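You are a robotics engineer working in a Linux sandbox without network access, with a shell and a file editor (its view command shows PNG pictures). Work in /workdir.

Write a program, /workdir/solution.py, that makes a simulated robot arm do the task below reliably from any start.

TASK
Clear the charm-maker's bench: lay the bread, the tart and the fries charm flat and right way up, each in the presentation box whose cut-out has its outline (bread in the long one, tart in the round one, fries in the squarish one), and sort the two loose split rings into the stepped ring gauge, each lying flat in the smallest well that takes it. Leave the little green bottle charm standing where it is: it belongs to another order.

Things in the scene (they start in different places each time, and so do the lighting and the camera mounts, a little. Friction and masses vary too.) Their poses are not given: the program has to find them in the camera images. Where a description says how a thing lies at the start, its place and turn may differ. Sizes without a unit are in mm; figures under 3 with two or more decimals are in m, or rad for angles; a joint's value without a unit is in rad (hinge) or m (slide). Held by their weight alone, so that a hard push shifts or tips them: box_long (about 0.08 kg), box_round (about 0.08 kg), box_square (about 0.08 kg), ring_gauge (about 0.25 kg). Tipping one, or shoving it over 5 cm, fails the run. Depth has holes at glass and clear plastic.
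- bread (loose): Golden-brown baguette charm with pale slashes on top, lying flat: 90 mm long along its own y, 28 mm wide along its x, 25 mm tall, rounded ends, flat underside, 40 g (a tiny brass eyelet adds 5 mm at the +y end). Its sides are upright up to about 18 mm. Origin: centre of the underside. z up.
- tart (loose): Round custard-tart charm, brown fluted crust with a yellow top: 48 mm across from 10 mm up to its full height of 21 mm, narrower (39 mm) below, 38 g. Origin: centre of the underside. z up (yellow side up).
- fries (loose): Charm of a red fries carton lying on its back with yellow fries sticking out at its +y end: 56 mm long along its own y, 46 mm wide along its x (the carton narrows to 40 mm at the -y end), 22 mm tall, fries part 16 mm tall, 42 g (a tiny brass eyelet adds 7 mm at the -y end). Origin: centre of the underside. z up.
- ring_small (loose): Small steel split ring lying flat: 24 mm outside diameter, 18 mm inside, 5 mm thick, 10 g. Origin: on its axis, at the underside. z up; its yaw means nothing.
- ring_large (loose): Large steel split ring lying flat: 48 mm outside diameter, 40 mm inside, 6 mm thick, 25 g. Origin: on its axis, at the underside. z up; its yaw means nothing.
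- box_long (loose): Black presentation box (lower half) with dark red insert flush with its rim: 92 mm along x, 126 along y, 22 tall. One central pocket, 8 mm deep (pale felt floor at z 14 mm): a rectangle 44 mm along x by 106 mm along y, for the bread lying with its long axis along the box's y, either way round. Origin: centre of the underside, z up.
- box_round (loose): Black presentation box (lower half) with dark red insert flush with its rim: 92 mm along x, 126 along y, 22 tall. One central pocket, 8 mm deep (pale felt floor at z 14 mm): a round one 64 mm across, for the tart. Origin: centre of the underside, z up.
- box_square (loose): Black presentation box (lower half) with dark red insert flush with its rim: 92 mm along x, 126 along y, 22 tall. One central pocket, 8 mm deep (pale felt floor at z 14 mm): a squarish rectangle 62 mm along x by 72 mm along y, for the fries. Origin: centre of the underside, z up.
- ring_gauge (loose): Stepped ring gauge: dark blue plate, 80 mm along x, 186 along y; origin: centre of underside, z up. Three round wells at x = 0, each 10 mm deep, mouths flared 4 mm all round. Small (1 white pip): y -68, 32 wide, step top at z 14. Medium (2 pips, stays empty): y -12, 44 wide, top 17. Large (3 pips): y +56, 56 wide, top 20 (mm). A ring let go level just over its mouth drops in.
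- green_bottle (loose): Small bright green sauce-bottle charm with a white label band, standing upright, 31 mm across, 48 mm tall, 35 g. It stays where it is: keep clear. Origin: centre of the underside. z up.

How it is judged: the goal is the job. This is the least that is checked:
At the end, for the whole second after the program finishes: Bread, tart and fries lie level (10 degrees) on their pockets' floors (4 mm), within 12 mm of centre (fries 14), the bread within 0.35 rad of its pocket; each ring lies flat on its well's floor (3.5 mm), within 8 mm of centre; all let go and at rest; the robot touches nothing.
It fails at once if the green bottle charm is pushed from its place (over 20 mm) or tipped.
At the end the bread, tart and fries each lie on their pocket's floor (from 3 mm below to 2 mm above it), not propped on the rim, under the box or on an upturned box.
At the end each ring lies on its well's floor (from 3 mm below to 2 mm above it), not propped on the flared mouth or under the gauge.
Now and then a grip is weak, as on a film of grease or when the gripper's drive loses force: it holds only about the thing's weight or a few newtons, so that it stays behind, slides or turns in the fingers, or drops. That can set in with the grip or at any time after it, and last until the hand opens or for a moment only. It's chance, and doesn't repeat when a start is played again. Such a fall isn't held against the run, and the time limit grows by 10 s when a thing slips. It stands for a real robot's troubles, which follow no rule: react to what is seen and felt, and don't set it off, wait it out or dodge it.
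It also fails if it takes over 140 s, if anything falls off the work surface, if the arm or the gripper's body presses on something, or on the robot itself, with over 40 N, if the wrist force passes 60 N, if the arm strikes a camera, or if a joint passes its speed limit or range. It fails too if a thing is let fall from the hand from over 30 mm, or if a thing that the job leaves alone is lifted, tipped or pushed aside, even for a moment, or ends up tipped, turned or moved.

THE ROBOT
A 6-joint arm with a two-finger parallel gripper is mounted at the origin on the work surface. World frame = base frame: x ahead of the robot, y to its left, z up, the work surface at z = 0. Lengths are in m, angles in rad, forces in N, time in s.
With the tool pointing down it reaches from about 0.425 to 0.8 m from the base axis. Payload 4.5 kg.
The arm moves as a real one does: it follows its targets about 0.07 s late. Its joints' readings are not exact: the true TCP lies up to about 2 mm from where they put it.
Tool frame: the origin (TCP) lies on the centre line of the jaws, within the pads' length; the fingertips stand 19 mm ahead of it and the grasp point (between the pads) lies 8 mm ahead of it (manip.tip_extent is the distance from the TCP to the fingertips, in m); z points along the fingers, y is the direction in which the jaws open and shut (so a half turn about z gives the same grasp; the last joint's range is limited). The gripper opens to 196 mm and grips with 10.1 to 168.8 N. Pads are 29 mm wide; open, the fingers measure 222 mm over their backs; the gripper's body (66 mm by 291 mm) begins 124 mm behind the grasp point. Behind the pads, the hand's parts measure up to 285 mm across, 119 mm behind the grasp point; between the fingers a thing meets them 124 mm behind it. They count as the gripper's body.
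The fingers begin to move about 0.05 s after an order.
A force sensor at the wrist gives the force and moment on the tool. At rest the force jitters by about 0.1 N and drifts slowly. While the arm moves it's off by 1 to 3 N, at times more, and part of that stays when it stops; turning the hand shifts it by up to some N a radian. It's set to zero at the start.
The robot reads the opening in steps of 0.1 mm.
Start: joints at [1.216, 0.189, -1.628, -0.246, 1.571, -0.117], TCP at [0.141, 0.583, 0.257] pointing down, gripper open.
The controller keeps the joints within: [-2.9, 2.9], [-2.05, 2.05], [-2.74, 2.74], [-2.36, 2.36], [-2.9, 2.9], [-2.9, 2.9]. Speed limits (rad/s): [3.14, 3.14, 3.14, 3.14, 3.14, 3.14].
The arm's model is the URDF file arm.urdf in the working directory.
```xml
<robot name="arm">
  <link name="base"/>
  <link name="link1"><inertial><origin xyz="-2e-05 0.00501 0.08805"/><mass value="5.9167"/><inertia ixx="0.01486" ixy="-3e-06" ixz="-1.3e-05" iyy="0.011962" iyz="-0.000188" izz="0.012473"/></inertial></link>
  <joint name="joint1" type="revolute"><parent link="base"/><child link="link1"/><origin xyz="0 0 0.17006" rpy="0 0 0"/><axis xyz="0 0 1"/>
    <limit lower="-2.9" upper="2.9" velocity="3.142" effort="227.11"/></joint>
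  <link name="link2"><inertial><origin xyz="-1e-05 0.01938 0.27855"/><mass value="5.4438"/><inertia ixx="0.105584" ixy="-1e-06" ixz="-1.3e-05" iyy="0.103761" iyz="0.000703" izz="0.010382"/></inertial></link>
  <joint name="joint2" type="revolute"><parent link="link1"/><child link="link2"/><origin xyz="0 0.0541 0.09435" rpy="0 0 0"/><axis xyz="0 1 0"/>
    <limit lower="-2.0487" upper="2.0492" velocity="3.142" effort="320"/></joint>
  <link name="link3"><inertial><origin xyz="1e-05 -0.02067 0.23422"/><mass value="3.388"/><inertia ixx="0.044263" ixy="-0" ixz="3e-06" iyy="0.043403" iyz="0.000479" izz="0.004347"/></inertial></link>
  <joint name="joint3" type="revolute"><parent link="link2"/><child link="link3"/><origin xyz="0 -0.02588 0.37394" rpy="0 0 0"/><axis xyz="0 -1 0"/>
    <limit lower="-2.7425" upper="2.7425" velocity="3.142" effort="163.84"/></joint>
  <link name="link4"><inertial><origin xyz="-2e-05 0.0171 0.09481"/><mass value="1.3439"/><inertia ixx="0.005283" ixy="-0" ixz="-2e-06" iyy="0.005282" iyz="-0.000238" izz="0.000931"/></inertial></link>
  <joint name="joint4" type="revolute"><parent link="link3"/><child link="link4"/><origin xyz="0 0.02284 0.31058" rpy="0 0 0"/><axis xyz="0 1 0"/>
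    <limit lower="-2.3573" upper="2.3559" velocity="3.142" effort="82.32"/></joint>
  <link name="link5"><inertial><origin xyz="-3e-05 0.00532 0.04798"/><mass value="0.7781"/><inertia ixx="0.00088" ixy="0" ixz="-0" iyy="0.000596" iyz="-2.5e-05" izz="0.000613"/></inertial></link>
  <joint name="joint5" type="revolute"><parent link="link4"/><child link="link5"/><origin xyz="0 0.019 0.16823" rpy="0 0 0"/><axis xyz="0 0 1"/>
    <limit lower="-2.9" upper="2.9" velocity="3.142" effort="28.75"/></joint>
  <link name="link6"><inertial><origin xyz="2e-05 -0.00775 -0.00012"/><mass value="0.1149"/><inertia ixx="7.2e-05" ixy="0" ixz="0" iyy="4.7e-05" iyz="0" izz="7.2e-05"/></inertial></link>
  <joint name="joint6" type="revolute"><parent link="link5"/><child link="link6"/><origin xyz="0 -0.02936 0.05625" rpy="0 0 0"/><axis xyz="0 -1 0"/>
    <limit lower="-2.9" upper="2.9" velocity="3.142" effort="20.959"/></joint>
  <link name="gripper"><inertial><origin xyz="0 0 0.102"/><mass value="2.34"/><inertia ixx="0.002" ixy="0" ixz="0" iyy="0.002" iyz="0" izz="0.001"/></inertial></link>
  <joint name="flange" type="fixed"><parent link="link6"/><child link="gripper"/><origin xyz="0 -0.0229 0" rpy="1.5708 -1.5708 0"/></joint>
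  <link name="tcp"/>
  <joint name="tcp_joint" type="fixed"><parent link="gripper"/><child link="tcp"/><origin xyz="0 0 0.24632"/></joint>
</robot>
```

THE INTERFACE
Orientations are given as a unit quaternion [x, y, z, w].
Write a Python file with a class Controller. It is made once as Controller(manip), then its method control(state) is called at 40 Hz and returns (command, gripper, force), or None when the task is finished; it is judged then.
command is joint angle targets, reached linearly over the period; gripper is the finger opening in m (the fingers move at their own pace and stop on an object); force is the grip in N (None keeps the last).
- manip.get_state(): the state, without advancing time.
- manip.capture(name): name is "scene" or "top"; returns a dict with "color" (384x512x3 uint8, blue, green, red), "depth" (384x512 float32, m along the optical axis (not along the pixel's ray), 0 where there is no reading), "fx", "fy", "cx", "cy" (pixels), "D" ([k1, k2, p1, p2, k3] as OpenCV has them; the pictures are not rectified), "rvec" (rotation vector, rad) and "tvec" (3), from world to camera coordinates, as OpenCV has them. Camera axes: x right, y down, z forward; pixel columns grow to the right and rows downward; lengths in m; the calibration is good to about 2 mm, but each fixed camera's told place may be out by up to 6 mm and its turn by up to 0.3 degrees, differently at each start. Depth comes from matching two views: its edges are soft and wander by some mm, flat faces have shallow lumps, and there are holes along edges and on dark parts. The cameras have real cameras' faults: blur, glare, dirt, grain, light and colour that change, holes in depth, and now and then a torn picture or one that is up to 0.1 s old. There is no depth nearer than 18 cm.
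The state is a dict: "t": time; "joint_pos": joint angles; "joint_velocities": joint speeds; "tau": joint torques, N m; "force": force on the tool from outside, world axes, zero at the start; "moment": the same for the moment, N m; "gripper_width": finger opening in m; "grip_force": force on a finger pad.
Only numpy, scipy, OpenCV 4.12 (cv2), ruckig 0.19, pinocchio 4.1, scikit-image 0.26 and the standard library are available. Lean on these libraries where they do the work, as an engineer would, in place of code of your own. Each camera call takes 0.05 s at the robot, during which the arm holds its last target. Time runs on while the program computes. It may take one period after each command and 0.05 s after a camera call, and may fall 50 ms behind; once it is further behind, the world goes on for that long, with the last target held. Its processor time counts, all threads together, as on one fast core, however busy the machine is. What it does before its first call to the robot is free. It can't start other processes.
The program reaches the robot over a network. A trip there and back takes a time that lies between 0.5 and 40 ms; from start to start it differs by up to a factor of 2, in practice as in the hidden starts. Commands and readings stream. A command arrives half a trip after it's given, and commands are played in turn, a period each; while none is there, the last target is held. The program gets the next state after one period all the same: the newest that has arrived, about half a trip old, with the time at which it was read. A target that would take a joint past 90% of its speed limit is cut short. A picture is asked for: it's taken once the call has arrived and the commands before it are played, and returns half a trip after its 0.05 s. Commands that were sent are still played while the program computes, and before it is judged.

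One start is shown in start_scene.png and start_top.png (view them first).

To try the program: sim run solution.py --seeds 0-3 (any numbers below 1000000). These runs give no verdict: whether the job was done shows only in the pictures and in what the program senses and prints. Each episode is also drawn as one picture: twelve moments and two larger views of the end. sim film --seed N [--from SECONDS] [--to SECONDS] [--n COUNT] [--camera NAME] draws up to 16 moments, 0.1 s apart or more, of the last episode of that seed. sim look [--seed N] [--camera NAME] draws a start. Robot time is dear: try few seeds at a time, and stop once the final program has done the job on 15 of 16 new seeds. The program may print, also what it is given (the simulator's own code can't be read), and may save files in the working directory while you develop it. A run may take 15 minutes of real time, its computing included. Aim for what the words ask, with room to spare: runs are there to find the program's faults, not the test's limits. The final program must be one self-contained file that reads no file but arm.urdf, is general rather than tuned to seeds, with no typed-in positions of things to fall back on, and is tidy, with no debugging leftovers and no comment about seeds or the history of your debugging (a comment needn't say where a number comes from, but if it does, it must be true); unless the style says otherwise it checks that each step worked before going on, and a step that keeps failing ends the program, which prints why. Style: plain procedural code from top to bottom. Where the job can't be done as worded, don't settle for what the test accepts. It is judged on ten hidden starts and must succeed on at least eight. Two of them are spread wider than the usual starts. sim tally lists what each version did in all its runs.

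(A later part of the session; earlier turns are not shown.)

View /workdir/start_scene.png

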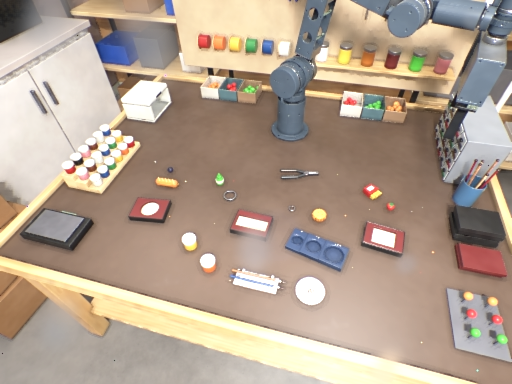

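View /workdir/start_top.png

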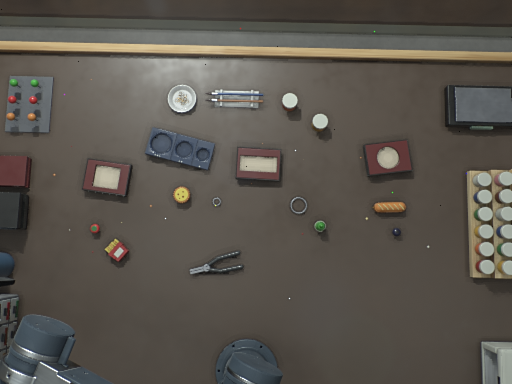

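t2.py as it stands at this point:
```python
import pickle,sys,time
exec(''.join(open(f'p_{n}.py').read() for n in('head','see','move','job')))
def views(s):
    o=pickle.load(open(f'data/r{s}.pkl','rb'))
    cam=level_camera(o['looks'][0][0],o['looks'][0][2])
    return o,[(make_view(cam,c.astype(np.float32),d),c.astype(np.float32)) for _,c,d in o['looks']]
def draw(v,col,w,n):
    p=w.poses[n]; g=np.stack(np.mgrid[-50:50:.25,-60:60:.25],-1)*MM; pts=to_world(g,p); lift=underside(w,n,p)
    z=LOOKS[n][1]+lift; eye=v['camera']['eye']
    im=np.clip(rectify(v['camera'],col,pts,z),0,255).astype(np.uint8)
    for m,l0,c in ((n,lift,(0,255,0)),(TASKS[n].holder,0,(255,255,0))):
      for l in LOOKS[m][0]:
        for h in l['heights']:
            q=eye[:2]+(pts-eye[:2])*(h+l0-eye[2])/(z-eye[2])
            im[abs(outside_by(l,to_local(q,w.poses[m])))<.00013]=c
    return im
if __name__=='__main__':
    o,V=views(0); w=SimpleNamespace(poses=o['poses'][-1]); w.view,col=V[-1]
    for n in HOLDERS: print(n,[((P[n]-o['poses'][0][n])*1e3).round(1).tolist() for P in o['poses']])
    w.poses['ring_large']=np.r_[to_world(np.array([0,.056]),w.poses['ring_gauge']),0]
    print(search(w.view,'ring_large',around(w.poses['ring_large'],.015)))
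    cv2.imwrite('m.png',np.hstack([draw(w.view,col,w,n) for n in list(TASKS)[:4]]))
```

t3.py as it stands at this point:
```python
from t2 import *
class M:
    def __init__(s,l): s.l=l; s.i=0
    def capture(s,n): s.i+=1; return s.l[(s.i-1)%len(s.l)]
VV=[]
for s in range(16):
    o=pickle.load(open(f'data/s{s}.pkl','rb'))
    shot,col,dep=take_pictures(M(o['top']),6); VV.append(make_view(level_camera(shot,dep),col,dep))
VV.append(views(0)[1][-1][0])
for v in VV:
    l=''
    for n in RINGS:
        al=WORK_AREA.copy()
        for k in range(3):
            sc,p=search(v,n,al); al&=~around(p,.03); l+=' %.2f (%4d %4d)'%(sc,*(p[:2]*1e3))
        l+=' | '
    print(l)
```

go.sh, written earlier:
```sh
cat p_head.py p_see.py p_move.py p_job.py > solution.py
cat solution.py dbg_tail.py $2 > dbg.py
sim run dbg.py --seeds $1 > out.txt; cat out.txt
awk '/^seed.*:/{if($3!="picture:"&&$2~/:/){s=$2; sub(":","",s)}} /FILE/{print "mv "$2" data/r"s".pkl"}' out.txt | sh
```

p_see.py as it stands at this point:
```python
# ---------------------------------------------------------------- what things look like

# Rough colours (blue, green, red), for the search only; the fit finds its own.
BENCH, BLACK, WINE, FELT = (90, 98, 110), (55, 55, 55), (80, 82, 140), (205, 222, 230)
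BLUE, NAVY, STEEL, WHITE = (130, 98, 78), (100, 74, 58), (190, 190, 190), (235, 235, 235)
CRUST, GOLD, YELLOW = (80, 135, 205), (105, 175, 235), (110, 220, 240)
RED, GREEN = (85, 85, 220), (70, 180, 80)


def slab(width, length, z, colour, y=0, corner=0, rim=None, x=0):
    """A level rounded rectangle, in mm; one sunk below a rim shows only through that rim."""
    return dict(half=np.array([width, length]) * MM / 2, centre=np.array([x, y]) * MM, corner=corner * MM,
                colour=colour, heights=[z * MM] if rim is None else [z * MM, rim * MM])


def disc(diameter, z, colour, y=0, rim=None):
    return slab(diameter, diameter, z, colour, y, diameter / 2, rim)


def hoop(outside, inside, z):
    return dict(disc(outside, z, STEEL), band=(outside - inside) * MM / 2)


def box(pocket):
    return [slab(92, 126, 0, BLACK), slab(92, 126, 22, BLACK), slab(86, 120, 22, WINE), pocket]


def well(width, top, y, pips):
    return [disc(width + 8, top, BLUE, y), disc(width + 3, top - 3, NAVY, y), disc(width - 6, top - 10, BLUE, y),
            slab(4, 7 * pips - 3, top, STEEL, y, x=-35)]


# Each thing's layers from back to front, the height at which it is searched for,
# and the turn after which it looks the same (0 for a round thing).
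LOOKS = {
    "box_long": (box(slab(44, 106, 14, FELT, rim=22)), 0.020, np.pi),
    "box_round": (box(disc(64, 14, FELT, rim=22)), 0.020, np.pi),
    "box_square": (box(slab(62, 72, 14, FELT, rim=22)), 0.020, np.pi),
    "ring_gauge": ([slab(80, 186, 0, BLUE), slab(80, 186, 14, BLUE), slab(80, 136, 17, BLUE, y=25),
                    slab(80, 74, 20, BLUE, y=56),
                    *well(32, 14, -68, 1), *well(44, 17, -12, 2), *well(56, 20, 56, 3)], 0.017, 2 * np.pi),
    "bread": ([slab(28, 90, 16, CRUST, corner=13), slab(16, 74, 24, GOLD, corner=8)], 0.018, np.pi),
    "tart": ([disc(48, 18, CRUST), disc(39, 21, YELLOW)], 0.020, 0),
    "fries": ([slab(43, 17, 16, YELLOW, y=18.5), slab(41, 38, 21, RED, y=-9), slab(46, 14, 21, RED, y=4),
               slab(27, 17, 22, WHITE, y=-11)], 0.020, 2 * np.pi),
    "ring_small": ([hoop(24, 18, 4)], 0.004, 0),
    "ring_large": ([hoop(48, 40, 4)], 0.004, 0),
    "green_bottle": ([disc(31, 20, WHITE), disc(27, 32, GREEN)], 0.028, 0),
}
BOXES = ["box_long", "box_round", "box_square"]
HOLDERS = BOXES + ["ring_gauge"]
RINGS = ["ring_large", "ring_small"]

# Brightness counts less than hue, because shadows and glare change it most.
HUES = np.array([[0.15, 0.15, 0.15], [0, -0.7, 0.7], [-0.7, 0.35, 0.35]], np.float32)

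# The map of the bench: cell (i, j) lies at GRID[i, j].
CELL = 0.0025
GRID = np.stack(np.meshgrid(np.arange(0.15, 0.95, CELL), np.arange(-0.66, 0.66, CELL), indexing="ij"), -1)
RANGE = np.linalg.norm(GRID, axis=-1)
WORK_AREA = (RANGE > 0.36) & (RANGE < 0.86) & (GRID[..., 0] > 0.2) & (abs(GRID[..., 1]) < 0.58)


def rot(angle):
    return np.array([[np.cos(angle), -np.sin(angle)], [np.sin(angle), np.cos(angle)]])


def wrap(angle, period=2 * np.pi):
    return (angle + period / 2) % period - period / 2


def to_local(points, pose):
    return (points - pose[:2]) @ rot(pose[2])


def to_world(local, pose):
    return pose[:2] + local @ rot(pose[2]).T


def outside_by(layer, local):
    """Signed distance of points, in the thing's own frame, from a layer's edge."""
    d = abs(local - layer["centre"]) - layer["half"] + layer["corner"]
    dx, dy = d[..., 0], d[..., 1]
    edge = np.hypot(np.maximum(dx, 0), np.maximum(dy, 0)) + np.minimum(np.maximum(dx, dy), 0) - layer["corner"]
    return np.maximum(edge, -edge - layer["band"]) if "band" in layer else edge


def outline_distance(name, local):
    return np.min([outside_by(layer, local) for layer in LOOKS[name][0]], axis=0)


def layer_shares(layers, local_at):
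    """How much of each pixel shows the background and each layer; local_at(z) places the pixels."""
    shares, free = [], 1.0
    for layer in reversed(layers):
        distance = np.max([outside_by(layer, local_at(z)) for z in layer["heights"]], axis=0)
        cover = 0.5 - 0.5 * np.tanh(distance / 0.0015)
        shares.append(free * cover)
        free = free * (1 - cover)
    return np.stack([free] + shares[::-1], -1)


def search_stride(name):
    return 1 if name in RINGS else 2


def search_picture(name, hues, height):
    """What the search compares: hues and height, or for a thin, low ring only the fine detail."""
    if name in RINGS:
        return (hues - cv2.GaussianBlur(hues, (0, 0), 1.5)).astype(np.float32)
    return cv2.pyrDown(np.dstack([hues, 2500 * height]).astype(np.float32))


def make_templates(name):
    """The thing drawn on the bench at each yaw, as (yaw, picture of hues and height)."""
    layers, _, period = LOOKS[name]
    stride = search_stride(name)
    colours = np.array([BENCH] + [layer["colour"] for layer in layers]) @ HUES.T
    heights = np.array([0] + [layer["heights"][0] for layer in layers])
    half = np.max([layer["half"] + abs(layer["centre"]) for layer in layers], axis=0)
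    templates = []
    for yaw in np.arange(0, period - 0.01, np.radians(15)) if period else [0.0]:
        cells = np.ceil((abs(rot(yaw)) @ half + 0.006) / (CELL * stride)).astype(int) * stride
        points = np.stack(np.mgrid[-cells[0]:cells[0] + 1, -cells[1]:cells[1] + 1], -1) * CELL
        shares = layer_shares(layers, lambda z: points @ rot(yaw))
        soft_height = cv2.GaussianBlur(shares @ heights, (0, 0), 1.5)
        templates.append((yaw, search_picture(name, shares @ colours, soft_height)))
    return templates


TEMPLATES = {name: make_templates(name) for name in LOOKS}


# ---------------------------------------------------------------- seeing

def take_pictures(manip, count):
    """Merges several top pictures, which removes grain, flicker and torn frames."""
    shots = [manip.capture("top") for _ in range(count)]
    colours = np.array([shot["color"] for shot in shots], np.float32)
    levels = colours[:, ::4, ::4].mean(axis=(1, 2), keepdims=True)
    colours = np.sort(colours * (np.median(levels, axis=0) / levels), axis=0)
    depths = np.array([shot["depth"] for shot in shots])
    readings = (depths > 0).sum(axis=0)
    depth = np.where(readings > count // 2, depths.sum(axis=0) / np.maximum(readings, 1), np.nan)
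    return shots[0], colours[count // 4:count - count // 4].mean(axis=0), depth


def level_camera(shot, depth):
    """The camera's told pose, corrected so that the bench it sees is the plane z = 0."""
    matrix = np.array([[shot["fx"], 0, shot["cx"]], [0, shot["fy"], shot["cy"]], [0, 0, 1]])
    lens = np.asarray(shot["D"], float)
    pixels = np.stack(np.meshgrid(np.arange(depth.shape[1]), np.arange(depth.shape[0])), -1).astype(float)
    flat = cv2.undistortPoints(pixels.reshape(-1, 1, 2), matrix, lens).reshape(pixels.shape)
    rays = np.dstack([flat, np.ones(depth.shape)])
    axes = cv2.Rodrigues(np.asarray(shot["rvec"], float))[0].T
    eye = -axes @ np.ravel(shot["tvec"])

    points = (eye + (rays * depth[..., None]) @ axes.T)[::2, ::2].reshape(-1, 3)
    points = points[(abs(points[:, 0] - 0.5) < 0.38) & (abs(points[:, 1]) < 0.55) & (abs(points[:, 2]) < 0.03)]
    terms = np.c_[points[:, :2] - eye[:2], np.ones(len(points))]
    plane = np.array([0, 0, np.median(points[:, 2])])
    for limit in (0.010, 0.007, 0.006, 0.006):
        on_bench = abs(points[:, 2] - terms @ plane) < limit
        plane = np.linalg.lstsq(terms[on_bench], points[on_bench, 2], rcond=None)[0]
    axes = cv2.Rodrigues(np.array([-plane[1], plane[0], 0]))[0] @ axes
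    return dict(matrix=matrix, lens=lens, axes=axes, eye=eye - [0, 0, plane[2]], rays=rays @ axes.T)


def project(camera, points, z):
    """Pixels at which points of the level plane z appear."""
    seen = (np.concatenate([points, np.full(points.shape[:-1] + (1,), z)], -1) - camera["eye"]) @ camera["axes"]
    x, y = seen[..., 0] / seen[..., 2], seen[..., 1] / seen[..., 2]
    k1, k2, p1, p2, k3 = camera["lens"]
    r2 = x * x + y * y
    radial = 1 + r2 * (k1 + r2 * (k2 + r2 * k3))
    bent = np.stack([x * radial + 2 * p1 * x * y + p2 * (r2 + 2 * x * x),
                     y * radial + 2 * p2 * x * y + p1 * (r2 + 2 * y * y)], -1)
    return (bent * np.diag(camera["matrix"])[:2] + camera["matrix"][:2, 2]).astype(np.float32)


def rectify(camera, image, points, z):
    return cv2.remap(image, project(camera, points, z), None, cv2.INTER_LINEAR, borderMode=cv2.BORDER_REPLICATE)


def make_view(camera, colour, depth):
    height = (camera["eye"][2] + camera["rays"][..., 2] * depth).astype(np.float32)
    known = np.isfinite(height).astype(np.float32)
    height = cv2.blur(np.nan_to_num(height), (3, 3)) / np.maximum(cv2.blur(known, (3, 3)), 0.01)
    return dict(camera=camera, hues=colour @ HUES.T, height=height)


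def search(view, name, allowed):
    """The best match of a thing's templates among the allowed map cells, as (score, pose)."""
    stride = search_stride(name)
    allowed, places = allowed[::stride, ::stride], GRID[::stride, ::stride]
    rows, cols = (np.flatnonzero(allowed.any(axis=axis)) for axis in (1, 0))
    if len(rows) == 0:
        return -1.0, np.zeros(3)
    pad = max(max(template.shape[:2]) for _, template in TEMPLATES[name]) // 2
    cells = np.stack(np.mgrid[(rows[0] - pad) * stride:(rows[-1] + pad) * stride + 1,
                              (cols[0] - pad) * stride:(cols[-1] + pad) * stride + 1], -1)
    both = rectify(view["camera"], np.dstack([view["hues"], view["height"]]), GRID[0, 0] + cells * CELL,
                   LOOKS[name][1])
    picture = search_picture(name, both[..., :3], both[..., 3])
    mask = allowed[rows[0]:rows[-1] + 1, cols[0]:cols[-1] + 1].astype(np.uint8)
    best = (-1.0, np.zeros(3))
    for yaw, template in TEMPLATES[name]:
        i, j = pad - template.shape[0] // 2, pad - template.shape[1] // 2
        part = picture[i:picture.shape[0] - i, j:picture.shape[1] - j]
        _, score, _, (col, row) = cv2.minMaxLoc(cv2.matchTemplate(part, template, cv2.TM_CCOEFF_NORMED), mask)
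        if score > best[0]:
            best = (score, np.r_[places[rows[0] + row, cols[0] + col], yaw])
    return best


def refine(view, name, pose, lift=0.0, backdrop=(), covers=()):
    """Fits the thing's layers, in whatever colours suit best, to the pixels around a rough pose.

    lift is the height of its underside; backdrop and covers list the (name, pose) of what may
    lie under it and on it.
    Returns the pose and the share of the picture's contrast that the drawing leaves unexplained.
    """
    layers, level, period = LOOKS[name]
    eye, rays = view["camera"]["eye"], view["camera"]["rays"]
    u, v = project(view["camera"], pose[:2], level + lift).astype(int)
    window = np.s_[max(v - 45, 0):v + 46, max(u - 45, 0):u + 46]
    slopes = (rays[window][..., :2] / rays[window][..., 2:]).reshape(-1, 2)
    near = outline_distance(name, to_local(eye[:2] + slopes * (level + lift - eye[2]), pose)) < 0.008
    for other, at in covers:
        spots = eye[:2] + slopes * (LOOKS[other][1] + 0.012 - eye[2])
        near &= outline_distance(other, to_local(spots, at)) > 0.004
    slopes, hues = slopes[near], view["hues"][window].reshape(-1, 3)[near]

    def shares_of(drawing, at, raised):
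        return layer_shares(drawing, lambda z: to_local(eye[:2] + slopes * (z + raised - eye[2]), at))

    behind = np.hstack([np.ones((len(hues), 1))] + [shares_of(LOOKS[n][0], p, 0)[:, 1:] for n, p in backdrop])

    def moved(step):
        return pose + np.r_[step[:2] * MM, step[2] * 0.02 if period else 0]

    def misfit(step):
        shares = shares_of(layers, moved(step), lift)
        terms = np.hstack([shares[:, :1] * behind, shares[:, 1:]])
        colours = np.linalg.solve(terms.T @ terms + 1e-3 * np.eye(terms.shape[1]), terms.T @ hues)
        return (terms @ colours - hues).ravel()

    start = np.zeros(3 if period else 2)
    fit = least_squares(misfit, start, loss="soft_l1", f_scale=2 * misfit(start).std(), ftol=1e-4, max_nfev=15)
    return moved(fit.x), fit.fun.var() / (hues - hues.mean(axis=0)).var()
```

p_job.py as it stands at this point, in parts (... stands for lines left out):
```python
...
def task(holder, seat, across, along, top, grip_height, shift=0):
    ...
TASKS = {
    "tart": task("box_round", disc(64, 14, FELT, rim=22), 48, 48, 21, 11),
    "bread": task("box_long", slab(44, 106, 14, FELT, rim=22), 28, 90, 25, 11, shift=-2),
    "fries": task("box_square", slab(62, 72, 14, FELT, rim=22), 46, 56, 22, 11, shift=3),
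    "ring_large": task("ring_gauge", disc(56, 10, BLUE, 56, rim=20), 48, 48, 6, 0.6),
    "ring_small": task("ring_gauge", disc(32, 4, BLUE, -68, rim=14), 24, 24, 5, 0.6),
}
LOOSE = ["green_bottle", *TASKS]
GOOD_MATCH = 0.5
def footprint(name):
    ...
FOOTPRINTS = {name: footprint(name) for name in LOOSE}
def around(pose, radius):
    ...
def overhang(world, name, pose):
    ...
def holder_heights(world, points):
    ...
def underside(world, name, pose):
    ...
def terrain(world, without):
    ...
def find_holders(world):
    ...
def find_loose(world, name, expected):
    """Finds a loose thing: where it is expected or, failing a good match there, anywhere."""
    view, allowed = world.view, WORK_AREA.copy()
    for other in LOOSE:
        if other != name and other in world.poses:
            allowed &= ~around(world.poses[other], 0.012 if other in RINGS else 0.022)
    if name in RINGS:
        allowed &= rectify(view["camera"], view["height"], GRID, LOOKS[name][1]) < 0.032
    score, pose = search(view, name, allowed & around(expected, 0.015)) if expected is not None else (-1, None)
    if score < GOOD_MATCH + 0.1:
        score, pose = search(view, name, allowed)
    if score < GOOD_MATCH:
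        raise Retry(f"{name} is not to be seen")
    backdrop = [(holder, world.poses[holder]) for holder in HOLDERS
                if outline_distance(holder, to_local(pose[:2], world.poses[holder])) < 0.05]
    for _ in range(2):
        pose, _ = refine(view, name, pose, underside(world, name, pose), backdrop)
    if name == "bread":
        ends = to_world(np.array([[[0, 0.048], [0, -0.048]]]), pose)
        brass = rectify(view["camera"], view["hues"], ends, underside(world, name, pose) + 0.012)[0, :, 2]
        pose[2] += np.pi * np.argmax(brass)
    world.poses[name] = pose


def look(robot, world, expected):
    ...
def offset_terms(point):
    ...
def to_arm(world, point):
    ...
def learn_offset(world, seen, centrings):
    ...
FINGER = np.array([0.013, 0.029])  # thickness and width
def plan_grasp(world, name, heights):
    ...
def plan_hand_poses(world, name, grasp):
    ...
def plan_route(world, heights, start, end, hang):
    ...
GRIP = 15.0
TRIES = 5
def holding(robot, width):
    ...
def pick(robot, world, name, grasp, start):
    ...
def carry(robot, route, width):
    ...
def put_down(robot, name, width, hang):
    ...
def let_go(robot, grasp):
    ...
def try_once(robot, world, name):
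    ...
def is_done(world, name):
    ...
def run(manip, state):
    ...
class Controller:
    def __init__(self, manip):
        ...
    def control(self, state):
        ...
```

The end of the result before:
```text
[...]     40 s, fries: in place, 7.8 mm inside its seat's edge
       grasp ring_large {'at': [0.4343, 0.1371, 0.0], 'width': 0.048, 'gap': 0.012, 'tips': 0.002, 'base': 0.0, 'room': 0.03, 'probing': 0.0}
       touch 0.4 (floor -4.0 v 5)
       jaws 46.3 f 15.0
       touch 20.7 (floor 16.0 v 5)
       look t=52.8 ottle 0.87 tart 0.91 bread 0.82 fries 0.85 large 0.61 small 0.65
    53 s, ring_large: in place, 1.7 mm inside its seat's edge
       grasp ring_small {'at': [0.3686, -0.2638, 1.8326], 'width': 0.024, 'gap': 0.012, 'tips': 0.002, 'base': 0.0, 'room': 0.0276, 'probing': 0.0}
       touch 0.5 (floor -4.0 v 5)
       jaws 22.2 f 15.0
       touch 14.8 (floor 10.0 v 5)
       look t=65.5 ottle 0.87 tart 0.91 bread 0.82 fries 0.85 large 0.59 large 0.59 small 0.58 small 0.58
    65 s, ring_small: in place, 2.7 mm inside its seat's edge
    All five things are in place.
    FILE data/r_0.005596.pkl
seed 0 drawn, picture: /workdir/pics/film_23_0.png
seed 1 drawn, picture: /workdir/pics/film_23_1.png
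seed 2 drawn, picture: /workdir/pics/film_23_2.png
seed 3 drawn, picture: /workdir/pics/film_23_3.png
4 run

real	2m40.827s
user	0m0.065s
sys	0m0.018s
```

```bash
cd /workdir; cat > t3.py <<'E'
from t2 import *
rows=[]
for s in map(int,sys.argv[1:]):
    o,V=views(s); P=o['poses'][-1]; row=[]
    for v,col in (V[0],V[-1]):
        g=np.stack(np.mgrid[-45:45:.25,-100:100:.25],-1)*MM
        row.append(np.clip(rectify(v['camera'],col,to_world(g,P['ring_gauge']),.012),0,255).astype(np.uint8))
    rows.append(np.hstack(row))
cv2.imwrite('m.png',np.vstack(rows))
E
python3 t3.py 0 1 2 3
```

View /workdir/m.png

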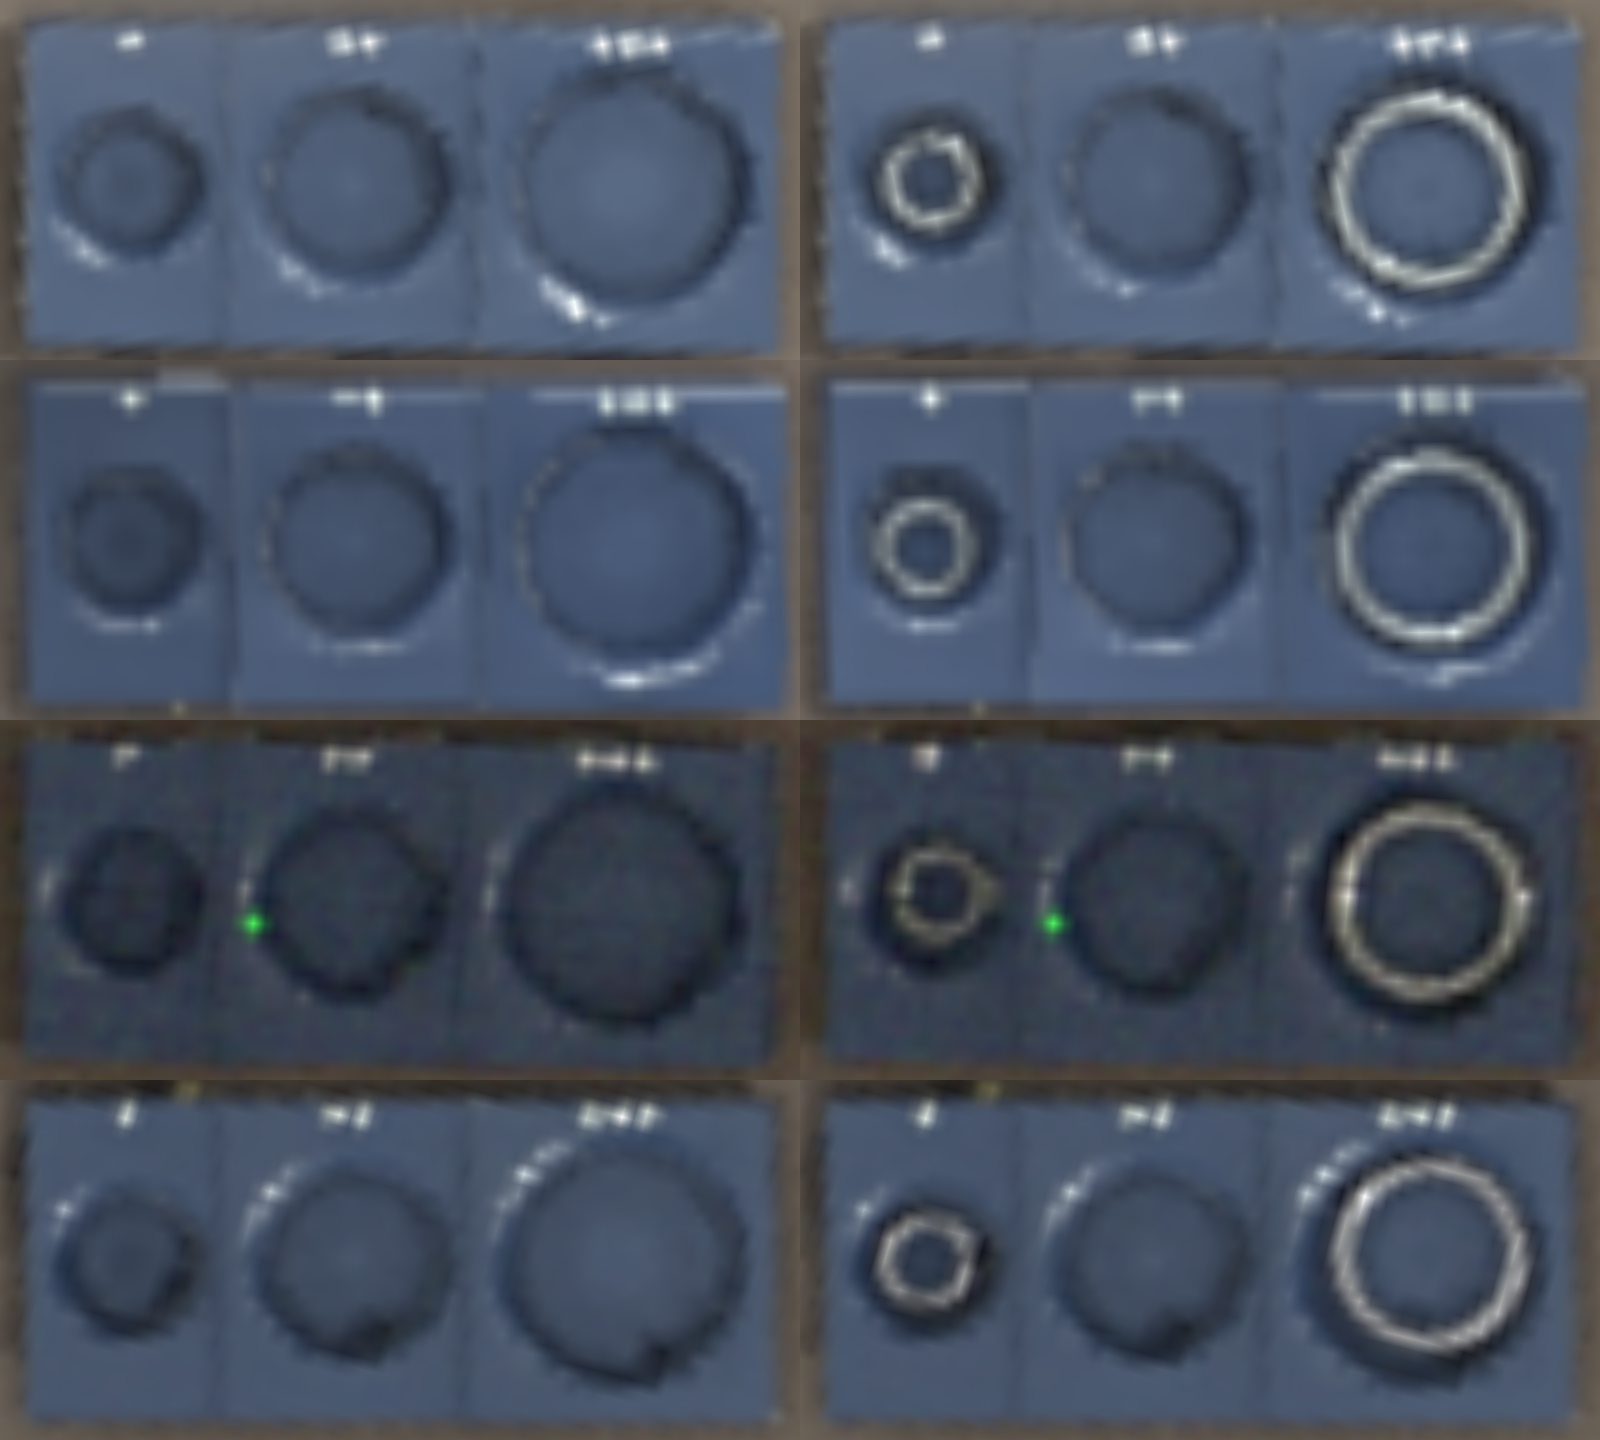

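```bash
cd /workdir; cat > t3.py <<'E'
from t2 import *
class M:
    def __init__(s,l): s.l=l; s.i=0
    def capture(s,n): s.i+=1; return s.l[(s.i-1)%len(s.l)]
VV=[]
for s in range(16):
    o=pickle.load(open(f'data/s{s}.pkl','rb'))
    shot,col,dep=take_pictures(M(o['top']),6); VV.append(make_view(level_camera(shot,dep),col,dep))
for s in range(4): VV.append(views(s)[1][-1][0])
FG=np.stack(np.meshgrid(np.arange(0.15, 0.95, CELL/2), np.arange(-0.66, 0.66, CELL/2), indexing="ij"), -1)
def ridge(v,R):
    I=cv2.remap(v['hues'][...,0],project(v['camera'],FG,.006),None,cv2.INTER_CUBIC)
    rs=[]
    for a in np.arange(20)*np.pi/10:
        at=lambda r: cv2.warpAffine(I,np.array([[1,0,-r*np.sin(a)/(CELL/2)],[0,1,-r*np.cos(a)/(CELL/2)]]),I.shape[::-1])
        rs.append(at(R)-np.maximum(at(R-.0045),at(R+.0045)))
    rs=np.sort(rs,0)
    return rs
for v in VV:
    l=''
    for R in (.022,.0105):
        rs=ridge(v,R); q=rs[4]; 
        al=cv2.resize((WORK_AREA&(rectify(v['camera'],v['height'],GRID,.004)<.032)).astype(np.uint8),q.shape[::-1],interpolation=0)>0
        for k in range(3):
            i=np.unravel_index(np.argmax(np.where(al,q,-99)),q.shape); p=FG[i]; al&=np.linalg.norm(FG-p,axis=-1)>.03
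            l+=' %5.1f %4.1f (%4d %4d)'%(q[i],rs[10][i],*(p*1e3))
        l+=' | '
    print(l)
E
python3 t3.py
```

```text
  23.7 31.8 ( 468  -50)  -0.0  0.0 ( 498 -381)  -0.0 -0.0 ( 843   56) |   28.9 36.3 ( 358  271)   0.1  0.3 ( 468  -52)   0.0  0.8 ( 662    2) | 
  21.3 33.8 ( 472   33)   0.2  3.0 ( 602  316)  -0.0  0.1 ( 625 -475) |   24.9 31.9 ( 372 -201)   0.2  5.6 ( 780    0)   0.2  0.7 ( 471   33) | 
  51.0 54.3 ( 438  362)   0.1  0.4 ( 646 -360)   0.0  0.5 ( 355 -561) |   17.0 27.6 ( 451  173)   0.2  9.3 ( 783  103)   0.2  0.5 ( 708 -185) | 
  30.5 32.9 ( 435  136)   0.0  0.1 ( 380 -305)  -0.0  0.1 ( 301 -241) |   18.9 22.4 ( 368 -263)   0.8  7.0 ( 776  117)   0.4  1.0 ( 433  136) | 
  27.2 32.3 ( 456  -97)  -0.0 -0.0 ( 261  338)  -0.0  0.0 ( 667 -495) |   12.9 16.4 ( 393  202)   0.9  1.2 ( 456  -97)   0.0  0.1 ( 303 -516) | 
  24.1 29.6 ( 547  -86)  -0.0  0.0 ( 526 -478)  -0.0  0.0 ( 637 -565) |   17.4 22.0 ( 430 -223)   0.8  9.1 ( 777  118)   0.6  0.8 ( 548  -87) | 
  30.2 37.4 ( 377  237)   0.1  0.5 ( 750  -27)   0.1  0.7 ( 265 -300) |   26.4 33.4 ( 498  142)   0.5  3.3 ( 778    1)   0.4  0.6 ( 600 -520) | 
  22.2 23.8 ( 471 -403)   0.1  2.8 ( 753  228)  -0.0  0.0 ( 345 -561) |   21.2 28.2 ( 412 -118)   1.3  4.4 ( 757   -2)   0.6  1.0 ( 470 -405) | 
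  34.0 45.2 ( 352 -385)   0.0  0.1 ( 558  502)   0.0  0.2 ( 306 -498) |   17.5 20.9 ( 330  269)   0.6  0.8 ( 353 -385)   0.2  2.5 ( 783   21) | 
  39.4 42.6 ( 525  -60)   0.1  0.7 ( 691  268)   0.1  0.9 ( 243 -432) |   25.3 34.4 ( 462 -145)   0.7  1.0 ( 457  -21)   0.5  1.4 ( 437   29) | 
  26.2 33.9 ( 398  164)   0.5  3.0 ( 561  238)   0.0  0.2 ( 566 -447) |   16.2 24.9 ( 327 -327)   0.8  1.2 ( 398  166)   0.1  0.2 ( 437 -528) | 
  29.4 32.3 ( 518 -171)   0.2  1.5 ( 575  297)  -0.0  0.0 ( 303  312) |   23.0 33.4 ( 452  352)   2.9  6.9 ( 398 -166)   0.3  2.0 ( 778   -1) | 
  37.5 43.5 ( 490  352)   0.0  0.2 ( 433  -61)  -0.0  0.1 ( 405  506) |   36.9 44.3 ( 433  -61)   1.8  7.2 ( 781   -3)   1.1  1.6 ( 490  352) | 
  28.2 33.5 ( 396 -301)   0.2  0.6 ( 538   46)   0.0  0.3 ( 286 -340) |   19.7 25.0 ( 518 -242)   0.2  0.5 ( 412 -158)   0.2  0.6 ( 407  187) | 
  28.0 36.5 ( 415   82)   0.1  0.3 ( 216  391)   0.0  0.1 ( 715  339) |   32.3 40.5 ( 501 -226)   0.5  0.8 ( 415   82)   0.2  0.3 ( 590 -128) | 
  34.9 38.7 ( 417  174)  -0.0  0.1 ( 693  463)  -0.0  0.1 ( 340  528) |   34.4 46.0 ( 423 -116)   1.3  3.8 ( 785  203)   0.5  0.7 ( 416  174) | 
  31.4 37.2 ( 666  142)  -0.0  0.0 ( 410 -381)  -0.0  1.2 ( 637   21) |   26.9 35.1 ( 638   21)   0.1  0.8 ( 663    3)   0.0  0.1 ( 416  231) | 
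  29.1 35.1 ( 607  441)   0.6  3.0 ( 601  316)  -0.0  0.1 ( 268 -576) |   22.0 27.4 ( 603  314)   1.0  2.8 ( 470 -112)   0.3  3.9 ( 778    0) | 
  31.7 34.4 ( 480 -322)   0.1  0.3 ( 601 -332)   0.0  0.3 ( 327 -240) |   13.0 17.1 ( 488 -445)   1.2  7.4 ( 783  103)   0.2  0.6 ( 415  104) | 
  29.6 33.6 ( 438 -210)   0.0  0.2 ( 278 -392)   0.0  0.2 ( 437  -53) |   19.9 30.8 ( 473 -332)   0.8  7.0 ( 776  117)   0.1  1.2 ( 648 -148) |
```

```bash
cd /workdir; python3 - <<'E'
s=open('p_see.py').read()
a=s.index('def search_stride'); b=s.index('def make_templates')
s=s[:a]+'''def search_picture(hues, height):
    """What the search compares: hues and height together, at half the map's resolution."""
    return cv2.pyrDown(np.dstack([hues, 2500 * height]).astype(np.float32))


'''+s[b:]
s=s.replace('''    stride = search_stride(name)
''','').replace('search_picture(name, ','search_picture(')
s=s.replace('(CELL * stride)).astype(int) * stride','(2 * CELL)).astype(int) * 2').replace('::stride','::2').replace('* stride','* 2')
s=s.replace('for name in LOOKS}','for name in LOOKS if name not in RINGS}')
s=s.replace('''    cells = np.stack(np.mgrid[(rows[0] - pad) * 2:(rows[-1] + pad) * 2 + 1,
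                              (cols[0] - pad) * 2:(cols[-1] + pad) * 2 + 1], -1)''','''    cells = np.stack(np.mgrid[rows[0] - pad:rows[-1] + pad + 0.1:0.5, cols[0] - pad:cols[-1] + pad + 0.1:0.5], -1)''')
s=s.replace('''GRID[0, 0] + cells * CELL,
                   LOOKS[name][1])''','''GRID[0, 0] + cells * 2 * CELL,
                   LOOKS[name][1])''')
s=s.replace('''def refine(''','''def search_ring(view, name, allowed):
    """The best circle that is brighter than both its sides nearly all the way round, as (score, pose)."""
    wire, level, step = LOOKS[name][0][0], LOOKS[name][1], CELL / 2
    radius = wire["corner"] - wire["band"] / 2
    allowed = allowed & (rectify(view["camera"], view["height"], GRID, level) < 0.032)
    rows, cols = (np.flatnonzero(allowed.any(axis=axis)) for axis in (1, 0))
    if len(rows) == 0:
        return -1.0, np.zeros(3)
    mask = allowed[rows[0]:rows[-1] + 1, cols[0]:cols[-1] + 1].repeat(2, axis=0).repeat(2, axis=1)
    corner, pad = GRID[rows[0], cols[0]], 24
    points = corner + np.stack(np.mgrid[-pad:mask.shape[0] + pad, -pad:mask.shape[1] + pad], -1) * step
    grey = cv2.remap(view["hues"][..., 0], project(view["camera"], points, level), None, cv2.INTER_CUBIC)

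    def grey_at(distance, angle):
        down, right = pad + distance / step * np.array([np.cos(angle), np.sin(angle)])
        return cv2.warpAffine(grey, np.array([[1, 0, -right], [0, 1, -down]]), mask.shape[::-1])

    ridges = [grey_at(radius, a) - np.maximum(grey_at(radius - 0.0045, a), grey_at(radius + 0.0045, a))
              for a in np.linspace(0, 2 * np.pi, 20, endpoint=False)]
    contrast = np.partition(ridges, 4, axis=0)[4].clip(0) * mask
    best = np.unravel_index(np.argmax(contrast), mask.shape)
    return contrast[best] / (contrast[best] + 4.0), np.r_[corner + np.array(best) * step, 0.0]


def refine(''')
open('p_see.py','w').write(s)
s=open('p_job.py').read()
a=s.index('    if name in RINGS:\n        allowed &='); b=s.index('    if score < GOOD_MATCH:\n')
s=s[:a]+'''    seek, score = search_ring if name in RINGS else search, -1.0
    if expected is not None:
        score, pose = seek(view, name, allowed & around(expected, 0.015))
    if score < GOOD_MATCH + 0.2:
        score, pose = seek(view, name, allowed)
'''+s[b:]
open('p_job.py','w').write(s)
E
sed -i "s/^SC=\[\]/SC=[]\n_wrapf('search_ring',lambda a,r: SC.append('%s %.2f'%(a[1][-5:],r[0])))/" dbg_tail.py
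cat > t4.py <<'E'
from t2 import *
import glob
class M:
    def __init__(s,l): s.l=l; s.i=0
    def capture(s,n): s.i+=1; return s.l[(s.i-1)%len(s.l)]
for f in ('search','search_ring'):
    def mk(g):
        def h(*a): r=g(*a); SC.append('%.2f'%r[0]); return r
        return h
    import t2; setattr(t2,f,mk(getattr(t2,f)))
for s in range(int(sys.argv[1]),int(sys.argv[2])):
    o=pickle.load(open(f'data/s{s}.pkl','rb')); SC=[]
    rb=SimpleNamespace(manip=M(o['top']),joints=0,opening=0,grip=0,tip_extent=.019); w=SimpleNamespace(view=None,poses={},offset=np.zeros(4))
    t=time.process_time()
    try:
        for _ in look(rb,w,{}): pass
    except Stop as e: print(s,'STOP',e,SC); continue
    t=time.process_time()-t; l=''
    for n in TASKS:
        h=terrain(w,n); g=plan_grasp(w,n,h); a,b=plan_hand_poses(w,n,g); r=plan_route(w,h,a,b,.011)
        l+=' | %s g%.0f r%.0f t%.0f z%.0f R%.2f-%.2f tw%.1f'%(n[-5:],g.gap*1e3,g.room*1e3,g.tips*1e3,r[:,2].max()*1e3,np.hypot(*r.T[:2]).min(),np.hypot(*r.T[:2]).max(),max(abs(twist(p)) for p in r))
        w.poses[n]=np.r_[b[:2],w.poses[n][2]+b[2]-a[2]]
    print(s,*SC,'%.1fs'%t,'gy%.1f'%wrap(w.poses['ring_gauge'][2]),l)
E
OMP_NUM_THREADS=1 python3 t4.py 0 16 && time sh go.sh 4-7 | grep -v grasp
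```

```text
0 0.91 0.94 0.92 0.92 0.93 0.97 0.94 0.91 0.85 0.88 2.8s gy-0.2  | tart g12 r30 t11 z43 R0.53-0.58 tw1.2 | bread g12 r30 t11 z43 R0.49-0.72 tw1.6 | fries g12 r30 t11 z46 R0.55-0.64 tw1.7 | large g12 r30 t2 z43 R0.47-0.68 tw1.2 | small g12 r30 t2 z46 R0.45-0.64 tw1.8
1 0.87 0.93 0.94 0.93 0.92 0.95 0.93 0.95 0.84 0.85 2.3s gy-0.0  | tart g12 r30 t11 z43 R0.53-0.64 tw1.6 | bread g12 r30 t11 z43 R0.53-0.68 tw1.3 | fries g12 r30 t11 z43 R0.44-0.56 tw1.3 | large g12 r30 t2 z49 R0.47-0.78 tw1.5 | small g12 r30 t2 z50 R0.42-0.68 tw2.1
2 0.84 0.93 0.93 0.91 0.90 0.94 0.93 0.93 0.93 0.82 2.6s gy0.1  | tart g12 r30 t11 z43 R0.51-0.57 tw1.5 | bread g12 r20 t11 z43 R0.52-0.64 tw1.6 | fries g12 r30 t11 z47 R0.43-0.70 tw1.8 | large g12 r30 t2 z46 R0.43-0.58 tw2.2 | small g12 r30 t2 z46 R0.43-0.73 tw1.9
3 0.93 0.90 0.94 0.90 0.87 0.97 0.92 0.94 0.88 0.83 2.4s gy0.3  | tart g12 r30 t11 z43 R0.44-0.62 tw1.5 | bread g12 r30 t11 z43 R0.49-0.70 tw1.9 | fries g12 r30 t11 z43 R0.51-0.73 tw1.5 | large g12 r30 t2 z48 R0.46-0.50 tw1.9 | small g12 r28 t2 z43 R0.45-0.58 tw0.9
4 0.82 0.93 0.95 0.93 0.92 0.96 0.93 0.91 0.87 0.75 2.5s gy-0.1  | tart g12 r30 t11 z43 R0.63-0.69 tw1.4 | bread g12 r30 t11 z43 R0.55-0.58 tw1.4 | fries g12 r30 t11 z43 R0.45-0.55 tw1.5 | large g12 r29 t2 z50 R0.47-0.69 tw1.6 | small g12 r30 t2 z47 R0.43-0.71 tw1.8
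5 0.89 0.90 0.96 0.92 0.89 0.94 0.89 0.92 0.86 0.80 3.1s gy0.2  | tart g12 r30 t11 z43 R0.42-0.66 tw1.4 | bread g12 r30 t11 z43 R0.50-0.66 tw1.9 | fries g12 r30 t11 z43 R0.44-0.70 tw1.9 | large g12 r30 t2 z43 R0.52-0.61 tw1.6 | small g12 r30 t2 z43 R0.49-0.61 tw1.4
6 0.88 0.90 0.91 0.93 0.94 0.95 0.95 0.93 0.89 0.87 2.4s gy0.2  | tart g12 r30 t11 z43 R0.50-0.60 tw1.6 | bread g12 r30 t11 z43 R0.43-0.64 tw1.5 | fries g12 r30 t11 z43 R0.52-0.66 tw2.0 | large g12 r30 t2 z48 R0.44-0.66 tw1.2 | small g12 r25 t2 z43 R0.50-0.72 tw1.1
7 0.84 0.91 0.92 0.90 0.91 0.95 0.91 0.94 0.85 0.85 2.5s gy0.0  | tart g12 r30 t11 z43 R0.52-0.60 tw1.5 | bread g12 r30 t11 z43 R0.47-0.59 tw1.3 | fries g12 r30 t11 z50 R0.42-0.71 tw2.0 | large g12 r30 t2 z43 R0.59-0.73 tw0.8 | small g12 r30 t2 z50 R0.43-0.58 tw1.9
8 0.87 0.91 0.90 0.83 0.85 0.94 0.93 0.92 0.90 0.80 2.7s gy-0.0  | tart g12 r30 t11 z43 R0.48-0.70 tw1.6 | bread g12 r30 t11 z43 R0.52-0.57 tw1.5 | fries g12 r23 t11 z43 R0.43-0.57 tw1.0 | large g12 r30 t2 z43 R0.52-0.63 tw1.3 | small g12 r30 t2 z54 R0.43-0.74 tw1.1
9 0.89 0.89 0.92 0.85 0.91 0.96 0.76 0.88 0.91 0.85 2.4s gy0.2  | tart g12 r30 t11 z46 R0.43-0.67 tw1.2 | bread g12 r30 t11 z43 R0.51-0.68 tw0.7 | fries g12 r30 t11 z43 R0.56-0.71 tw2.1 | large g12 r30 t2 z46 R0.53-0.67 tw1.6 | small g12 r30 t2 z43 R0.49-0.68 tw1.4
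10 0.92 0.96 0.93 0.93 0.87 0.98 0.95 0.93 0.87 0.80 2.9s gy0.3  | tart g12 r30 t11 z43 R0.51-0.54 tw1.7 | bread g12 r30 t11 z43 R0.49-0.67 tw1.6 | fries g12 r30 t11 z46 R0.51-0.67 tw1.2 | large g12 r30 t2 z43 R0.43-0.64 tw1.2 | small g12 r30 t2 z46 R0.46-0.63 tw1.7
11 0.89 0.93 0.94 0.92 0.91 0.85 0.82 0.93 0.88 0.85 2.6s gy0.2  | tart g12 r30 t11 z43 R0.62-0.69 tw1.1 | bread g12 r30 t11 z43 R0.42-0.52 tw2.1 | fries g12 r30 t11 z43 R0.45-0.66 tw1.7 | large g12 r30 t2 z43 R0.54-0.76 tw1.9 | small g12 r30 t2 z43 R0.57-0.65 tw1.3
12 0.87 0.92 0.90 0.83 0.84 0.96 0.94 0.89 0.90 0.90 2.5s gy-0.0  | tart g12 r30 t11 z43 R0.43-0.70 tw1.9 | bread g12 r26 t11 z43 R0.52-0.61 tw1.8 | fries g12 r30 t11 z43 R0.52-0.69 tw2.0 | large g12 r30 t2 z50 R0.58-0.64 tw1.5 | small g12 r30 t2 z43 R0.44-0.65 tw1.9
13 0.80 0.90 0.93 0.91 0.89 0.98 0.90 0.92 0.88 0.84 2.5s gy-0.1  | tart g12 r30 t11 z46 R0.51-0.64 tw0.5 | bread g12 r22 t11 z43 R0.44-0.68 tw1.4 | fries g12 r30 t11 z43 R0.56-0.59 tw1.5 | large g12 r30 t2 z47 R0.43-0.78 tw2.2 | small g12 r30 t2 z48 R0.44-0.68 tw1.1
14 0.84 0.91 0.92 0.90 0.92 0.96 0.95 0.91 0.88 0.89 2.5s gy0.0  | tart g12 r30 t11 z43 R0.53-0.77 tw1.9 | bread g12 r30 t11 z43 R0.46-0.62 tw1.8 | fries g12 r30 t11 z43 R0.63-0.77 tw1.3 | large g12 r30 t2 z43 R0.42-0.68 tw2.0 | small g12 r21 t2 z48 R0.55-0.71 tw1.5
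15 0.89 0.91 0.90 0.79 0.89 0.97 0.93 0.86 0.90 0.90 2.2s gy0.2  | tart g12 r30 t11 z46 R0.51-0.64 tw2.1 | bread g12 r17 t11 z43 R0.59-0.67 tw1.7 | fries g12 r30 t11 z43 R0.51-0.69 tw1.5 | large g12 r30 t2 z43 R0.45-0.74 tw1.2 | small g12 r30 t2 z43 R0.44-0.69 tw1.8
seed 4: ran (73.07 s, 3.43 s of it while the program computed)
  peaks (forces smoothed over 0.04 s; joint_speed as a share of its limit): {'wrist_N': 16.33, 'joint_speed': 0.64}
  printed:
       look t=2.7 gauge 0.82 _long 0.94 round 0.94 quare 0.93 ottle 0.91 tart 0.96 bread 0.93 fries 0.92 large 0.88 small 0.79
       jaws 47.5 f 15.0
       touch 24.8 (floor 21.0 v 5)
       jaws 47.4 f 15.0
       look t=16.0 ottle 0.92 tart 0.93 bread 0.93 fries 0.92 large 0.88 small 0.79
       offset [ 3.7  1.9 -0.1  0.1] resid [0.1, -0.1]
    16 s, tart: in place, 3.8 mm inside its seat's edge
       jaws 27.9 f 15.0
       touch 25.0 (floor 21.0 v 5)
       look t=27.5 ottle 0.91 tart 0.92 bread 0.85 fries 0.92 large 0.85 small 0.78
       offset [5.1 1.4 3.4 0.1] resid [-1.2]
    27 s, bread: in place, 4.0 mm inside its seat's edge
       jaws 45.9 f 15.0
       touch 25.0 (floor 21.0 v 5)
       look t=38.6 ottle 0.91 tart 0.92 bread 0.86 fries 0.89 large 0.88 small 0.79
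       offset [4.5 1.2 4.9 0.5] resid [-1.0]
    39 s, fries: in place, 6.0 mm inside its seat's edge
       touch 0.6 (floor -4.0 v 5)
       jaws 46.3 f 15.0
       touch 20.8 (floor 16.0 v 5)
       look t=51.1 ottle 0.90 tart 0.92 bread 0.86 fries 0.88 large 0.89 small 0.77
    51 s, ring_large: in place, 3.2 mm inside its seat's edge
       touch 0.5 (floor -4.0 v 5)
       jaws 22.5 f 15.0
       touch 14.9 (floor 10.0 v 5)
       look t=64.6 ottle 0.91 tart 0.93 bread 0.85 fries 0.88 large 0.90 small 0.81
    65 s, ring_small: not in place, 0.3 mm inside its seat's edge
       touch 18.0 (floor 10.0 v 5)
       jaws 0.4 f 0.0
    69 s, ring_small: the jaws closed to 0 mm instead of 24
       look t=71.8 ottle 0.91 tart 0.93 bread 0.85 fries 0.88 large 0.88 small 0.79
    72 s, ring_small: in place, 0.2 mm inside its seat's edge
    All five things are in place.
    FILE data/r_0.006496.pkl
seed 5: ran (66.47 s, 3.37 s of it while the program computed)
  peaks (forces smoothed over 0.04 s; joint_speed as a share of its limit): {'wrist_N': 9.67, 'joint_speed': 0.64}
  printed:
       look t=2.7 gauge 0.89 _long 0.89 round 0.96 quare 0.93 ottle 0.89 tart 0.94 bread 0.89 fries 0.91 large 0.85 small 0.79
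       jaws 47.5 f 15.0
       touch 25.2 (floor 21.0 v 5)
       jaws 47.4 f 15.0
       look t=16.6 ottle 0.89 tart 0.89 bread 0.90 fries 0.91 large 0.85 small 0.77
       offset [ 0.7  1.8  0.1 -0. ] resid [-0.0, -0.1]
    17 s, tart: in place, 6.0 mm inside its seat's edge
       jaws 27.9 f 15.0
       touch 25.2 (floor 21.0 v 5)
       look t=28.1 ottle 0.89 tart 0.88 bread 0.74 fries 0.92 large 0.85 small 0.79
       offset [0.4 1.8 1.  0.1] resid [-0.2]
    28 s, bread: in place, 5.9 mm inside its seat's edge
       jaws 45.9 f 15.0
       touch 25.3 (floor 21.0 v 5)
       look t=39.9 ottle 0.89 tart 0.89 bread 0.76 fries 0.82 large 0.85 small 0.77
       offset [0.8 1.6 2.1 0.1] resid [0.6]
    40 s, fries: in place, 5.2 mm inside its seat's edge
       touch 0.9 (floor -4.0 v 5)
       jaws 46.9 f 15.0
       touch 20.7 (floor 16.0 v 5)
       look t=52.4 ottle 0.89 tart 0.89 bread 0.75 fries 0.82 large 0.89 small 0.79
    52 s, ring_large: in place, 2.1 mm inside its seat's edge
       touch 0.6 (floor -4.0 v 5)
       jaws 22.3 f 15.0
       touch 14.7 (floor 10.0 v 5)
       look t=65.2 ottle 0.89 tart 0.89 bread 0.74 fries 0.82 large 0.88 small 0.84
    65 s, ring_small: in place, 2.6 mm inside its seat's edge
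    All five things are in place.
    FILE data/r_0.008807.pkl
seed 6: ran (80.71 s, 4.35 s of it while the program computed)
  peaks (forces smoothed over 0.04 s; joint_speed as a share of its limit): {'wrist_N': 12.82, 'joint_speed': 0.64}
  printed:
       look t=2.9 gauge 0.88 _long 0.91 round 0.92 quare 0.93 ottle 0.93 tart 0.96 bread 0.93 fries 0.92 large 0.89 small 0.88
       jaws 47.5 f 15.0
       touch 25.0 (floor 21.0 v 5)
       jaws 47.4 f 15.0
       look t=16.7 ottle 0.92 tart 0.91 bread 0.93 fries 0.93 large 0.89 small 0.87
       offset [ 4.3 -2.7 -0.   0. ] resid [-0.2, 0.1]
    17 s, tart: in place, 2.8 mm inside its seat's edge
       jaws 27.9 f 15.0
       touch 22.8 (floor 21.0 v 5)
       look t=28.2 ottle 0.94 tart 0.91 bread 0.86 fries 0.92 large 0.89 small 0.88
       offset [ 5.  -2.7 -1.3  0. ] resid [0.7]
    28 s, bread: in place, 5.2 mm inside its seat's edge
       jaws 45.9 f 15.0
       touch 25.2 (floor 21.0 v 5)
       look t=39.5 ottle 0.92 tart 0.91 bread 0.87 fries 0.87 large 0.89 small 0.87
       offset [ 5.  -2.6 -1.4  0. ] resid [-0.1]
    39 s, fries: in place, 5.4 mm inside its seat's edge
       touch 0.5 (floor -4.0 v 5)
       jaws 47.4 f 15.0
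       touch 20.9 (floor 16.0 v 5)
       look t=52.9 ottle 0.93 tart 0.91 bread 0.89 fries 0.86 large 0.88 small 0.87
    53 s, ring_large: in place, 1.1 mm inside its seat's edge
       touch 0.7 (floor -4.0 v 5)
       jaws 22.3 f 15.0
       touch 14.9 (floor 10.0 v 5)
       look t=66.5 ottle 0.94 tart 0.91 bread 0.89 fries 0.86 large 0.88 small 0.86
    66 s, ring_small: not in place, -0.1 mm inside its seat's edge
       touch 23.9 (floor 19.0 v 12)
    69 s, ring_small: the fingers met something on the way down
       look t=72.3 ottle 0.93 tart 0.91 bread 0.88 fries 0.86 large 0.88 small 0.85
    72 s, ring_small: not in place, 0.1 mm inside its seat's edge
       touch 18.0 (floor 10.0 v 5)
       jaws 0.4 f 0.0
    77 s, ring_small: the jaws closed to 0 mm instead of 24
       look t=79.4 ottle 0.93 tart 0.91 bread 0.88 fries 0.86 large 0.88 small 0.84
    79 s, ring_small: in place, -0.0 mm inside its seat's edge
    All five things are in place.
    FILE data/r_0.029180.pkl
seed 7: ran (70.02 s, 3.2 s of it while the program computed)
  peaks (forces smoothed over 0.04 s; joint_speed as a share of its limit): {'wrist_N': 10.7, 'joint_speed': 0.64}
  printed:
       look t=2.6 gauge 0.85 _long 0.91 round 0.91 quare 0.90 ottle 0.92 tart 0.95 bread 0.90 fries 0.95 large 0.85 small 0.85
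       jaws 47.5 f 15.0
       touch 25.0 (floor 21.0 v 5)
       jaws 47.4 f 15.0
       look t=16.7 ottle 0.90 tart 0.91 bread 0.91 fries 0.95 large 0.85 small 0.85
       offset [5.1 0.7 0.1 0. ] resid [-0.2, -0.0]
    17 s, tart: in place, 2.4 mm inside its seat's edge
       jaws 27.9 f 15.0
       touch 24.7 (floor 21.0 v 5)
       look t=28.0 ottle 0.89 tart 0.91 bread 0.79 fries 0.95 large 0.85 small 0.85
       offset [ 5.3  0.7 -0.  -0.1] resid [0.2]
    28 s, bread: in place, 6.2 mm inside its seat's edge
       jaws 45.9 f 15.0
       touch 25.4 (floor 21.0 v 5)
       look t=41.0 ottle 0.91 tart 0.91 bread 0.80 fries 0.87 large 0.85 small 0.85
       offset [ 5.2  0.7 -0.5 -0.2] resid [-0.2]
    41 s, fries: in place, 7.9 mm inside its seat's edge
       touch 0.9 (floor -4.0 v 5)
       jaws 47.4 f 15.0
       touch 20.9 (floor 16.0 v 5)
       look t=54.7 ottle 0.90 tart 0.90 bread 0.79 fries 0.87 large 0.88 small 0.85
    55 s, ring_large: in place, 2.2 mm inside its seat's edge
       touch 0.5 (floor -4.0 v 5)
       jaws 22.5 f 15.0
       touch 14.7 (floor 10.0 v 5)
       look t=68.7 ottle 0.91 tart 0.91 bread 0.79 fries 0.87 large 0.88 small 0.84
    69 s, ring_small: in place, 3.4 mm inside its seat's edge
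    All five things are in place.
    FILE data/r_0.010282.pkl
seed 4 drawn, picture: /workdir/pics/film_27_4.png
seed 5 drawn, picture: /workdir/pics/film_27_5.png
seed 6 drawn, picture: /workdir/pics/film_27_6.png
seed 7 drawn, picture: /workdir/pics/film_27_7.png
4 run

real	2m26.898s
user	0m0.047s
sys	0m0.028s
```

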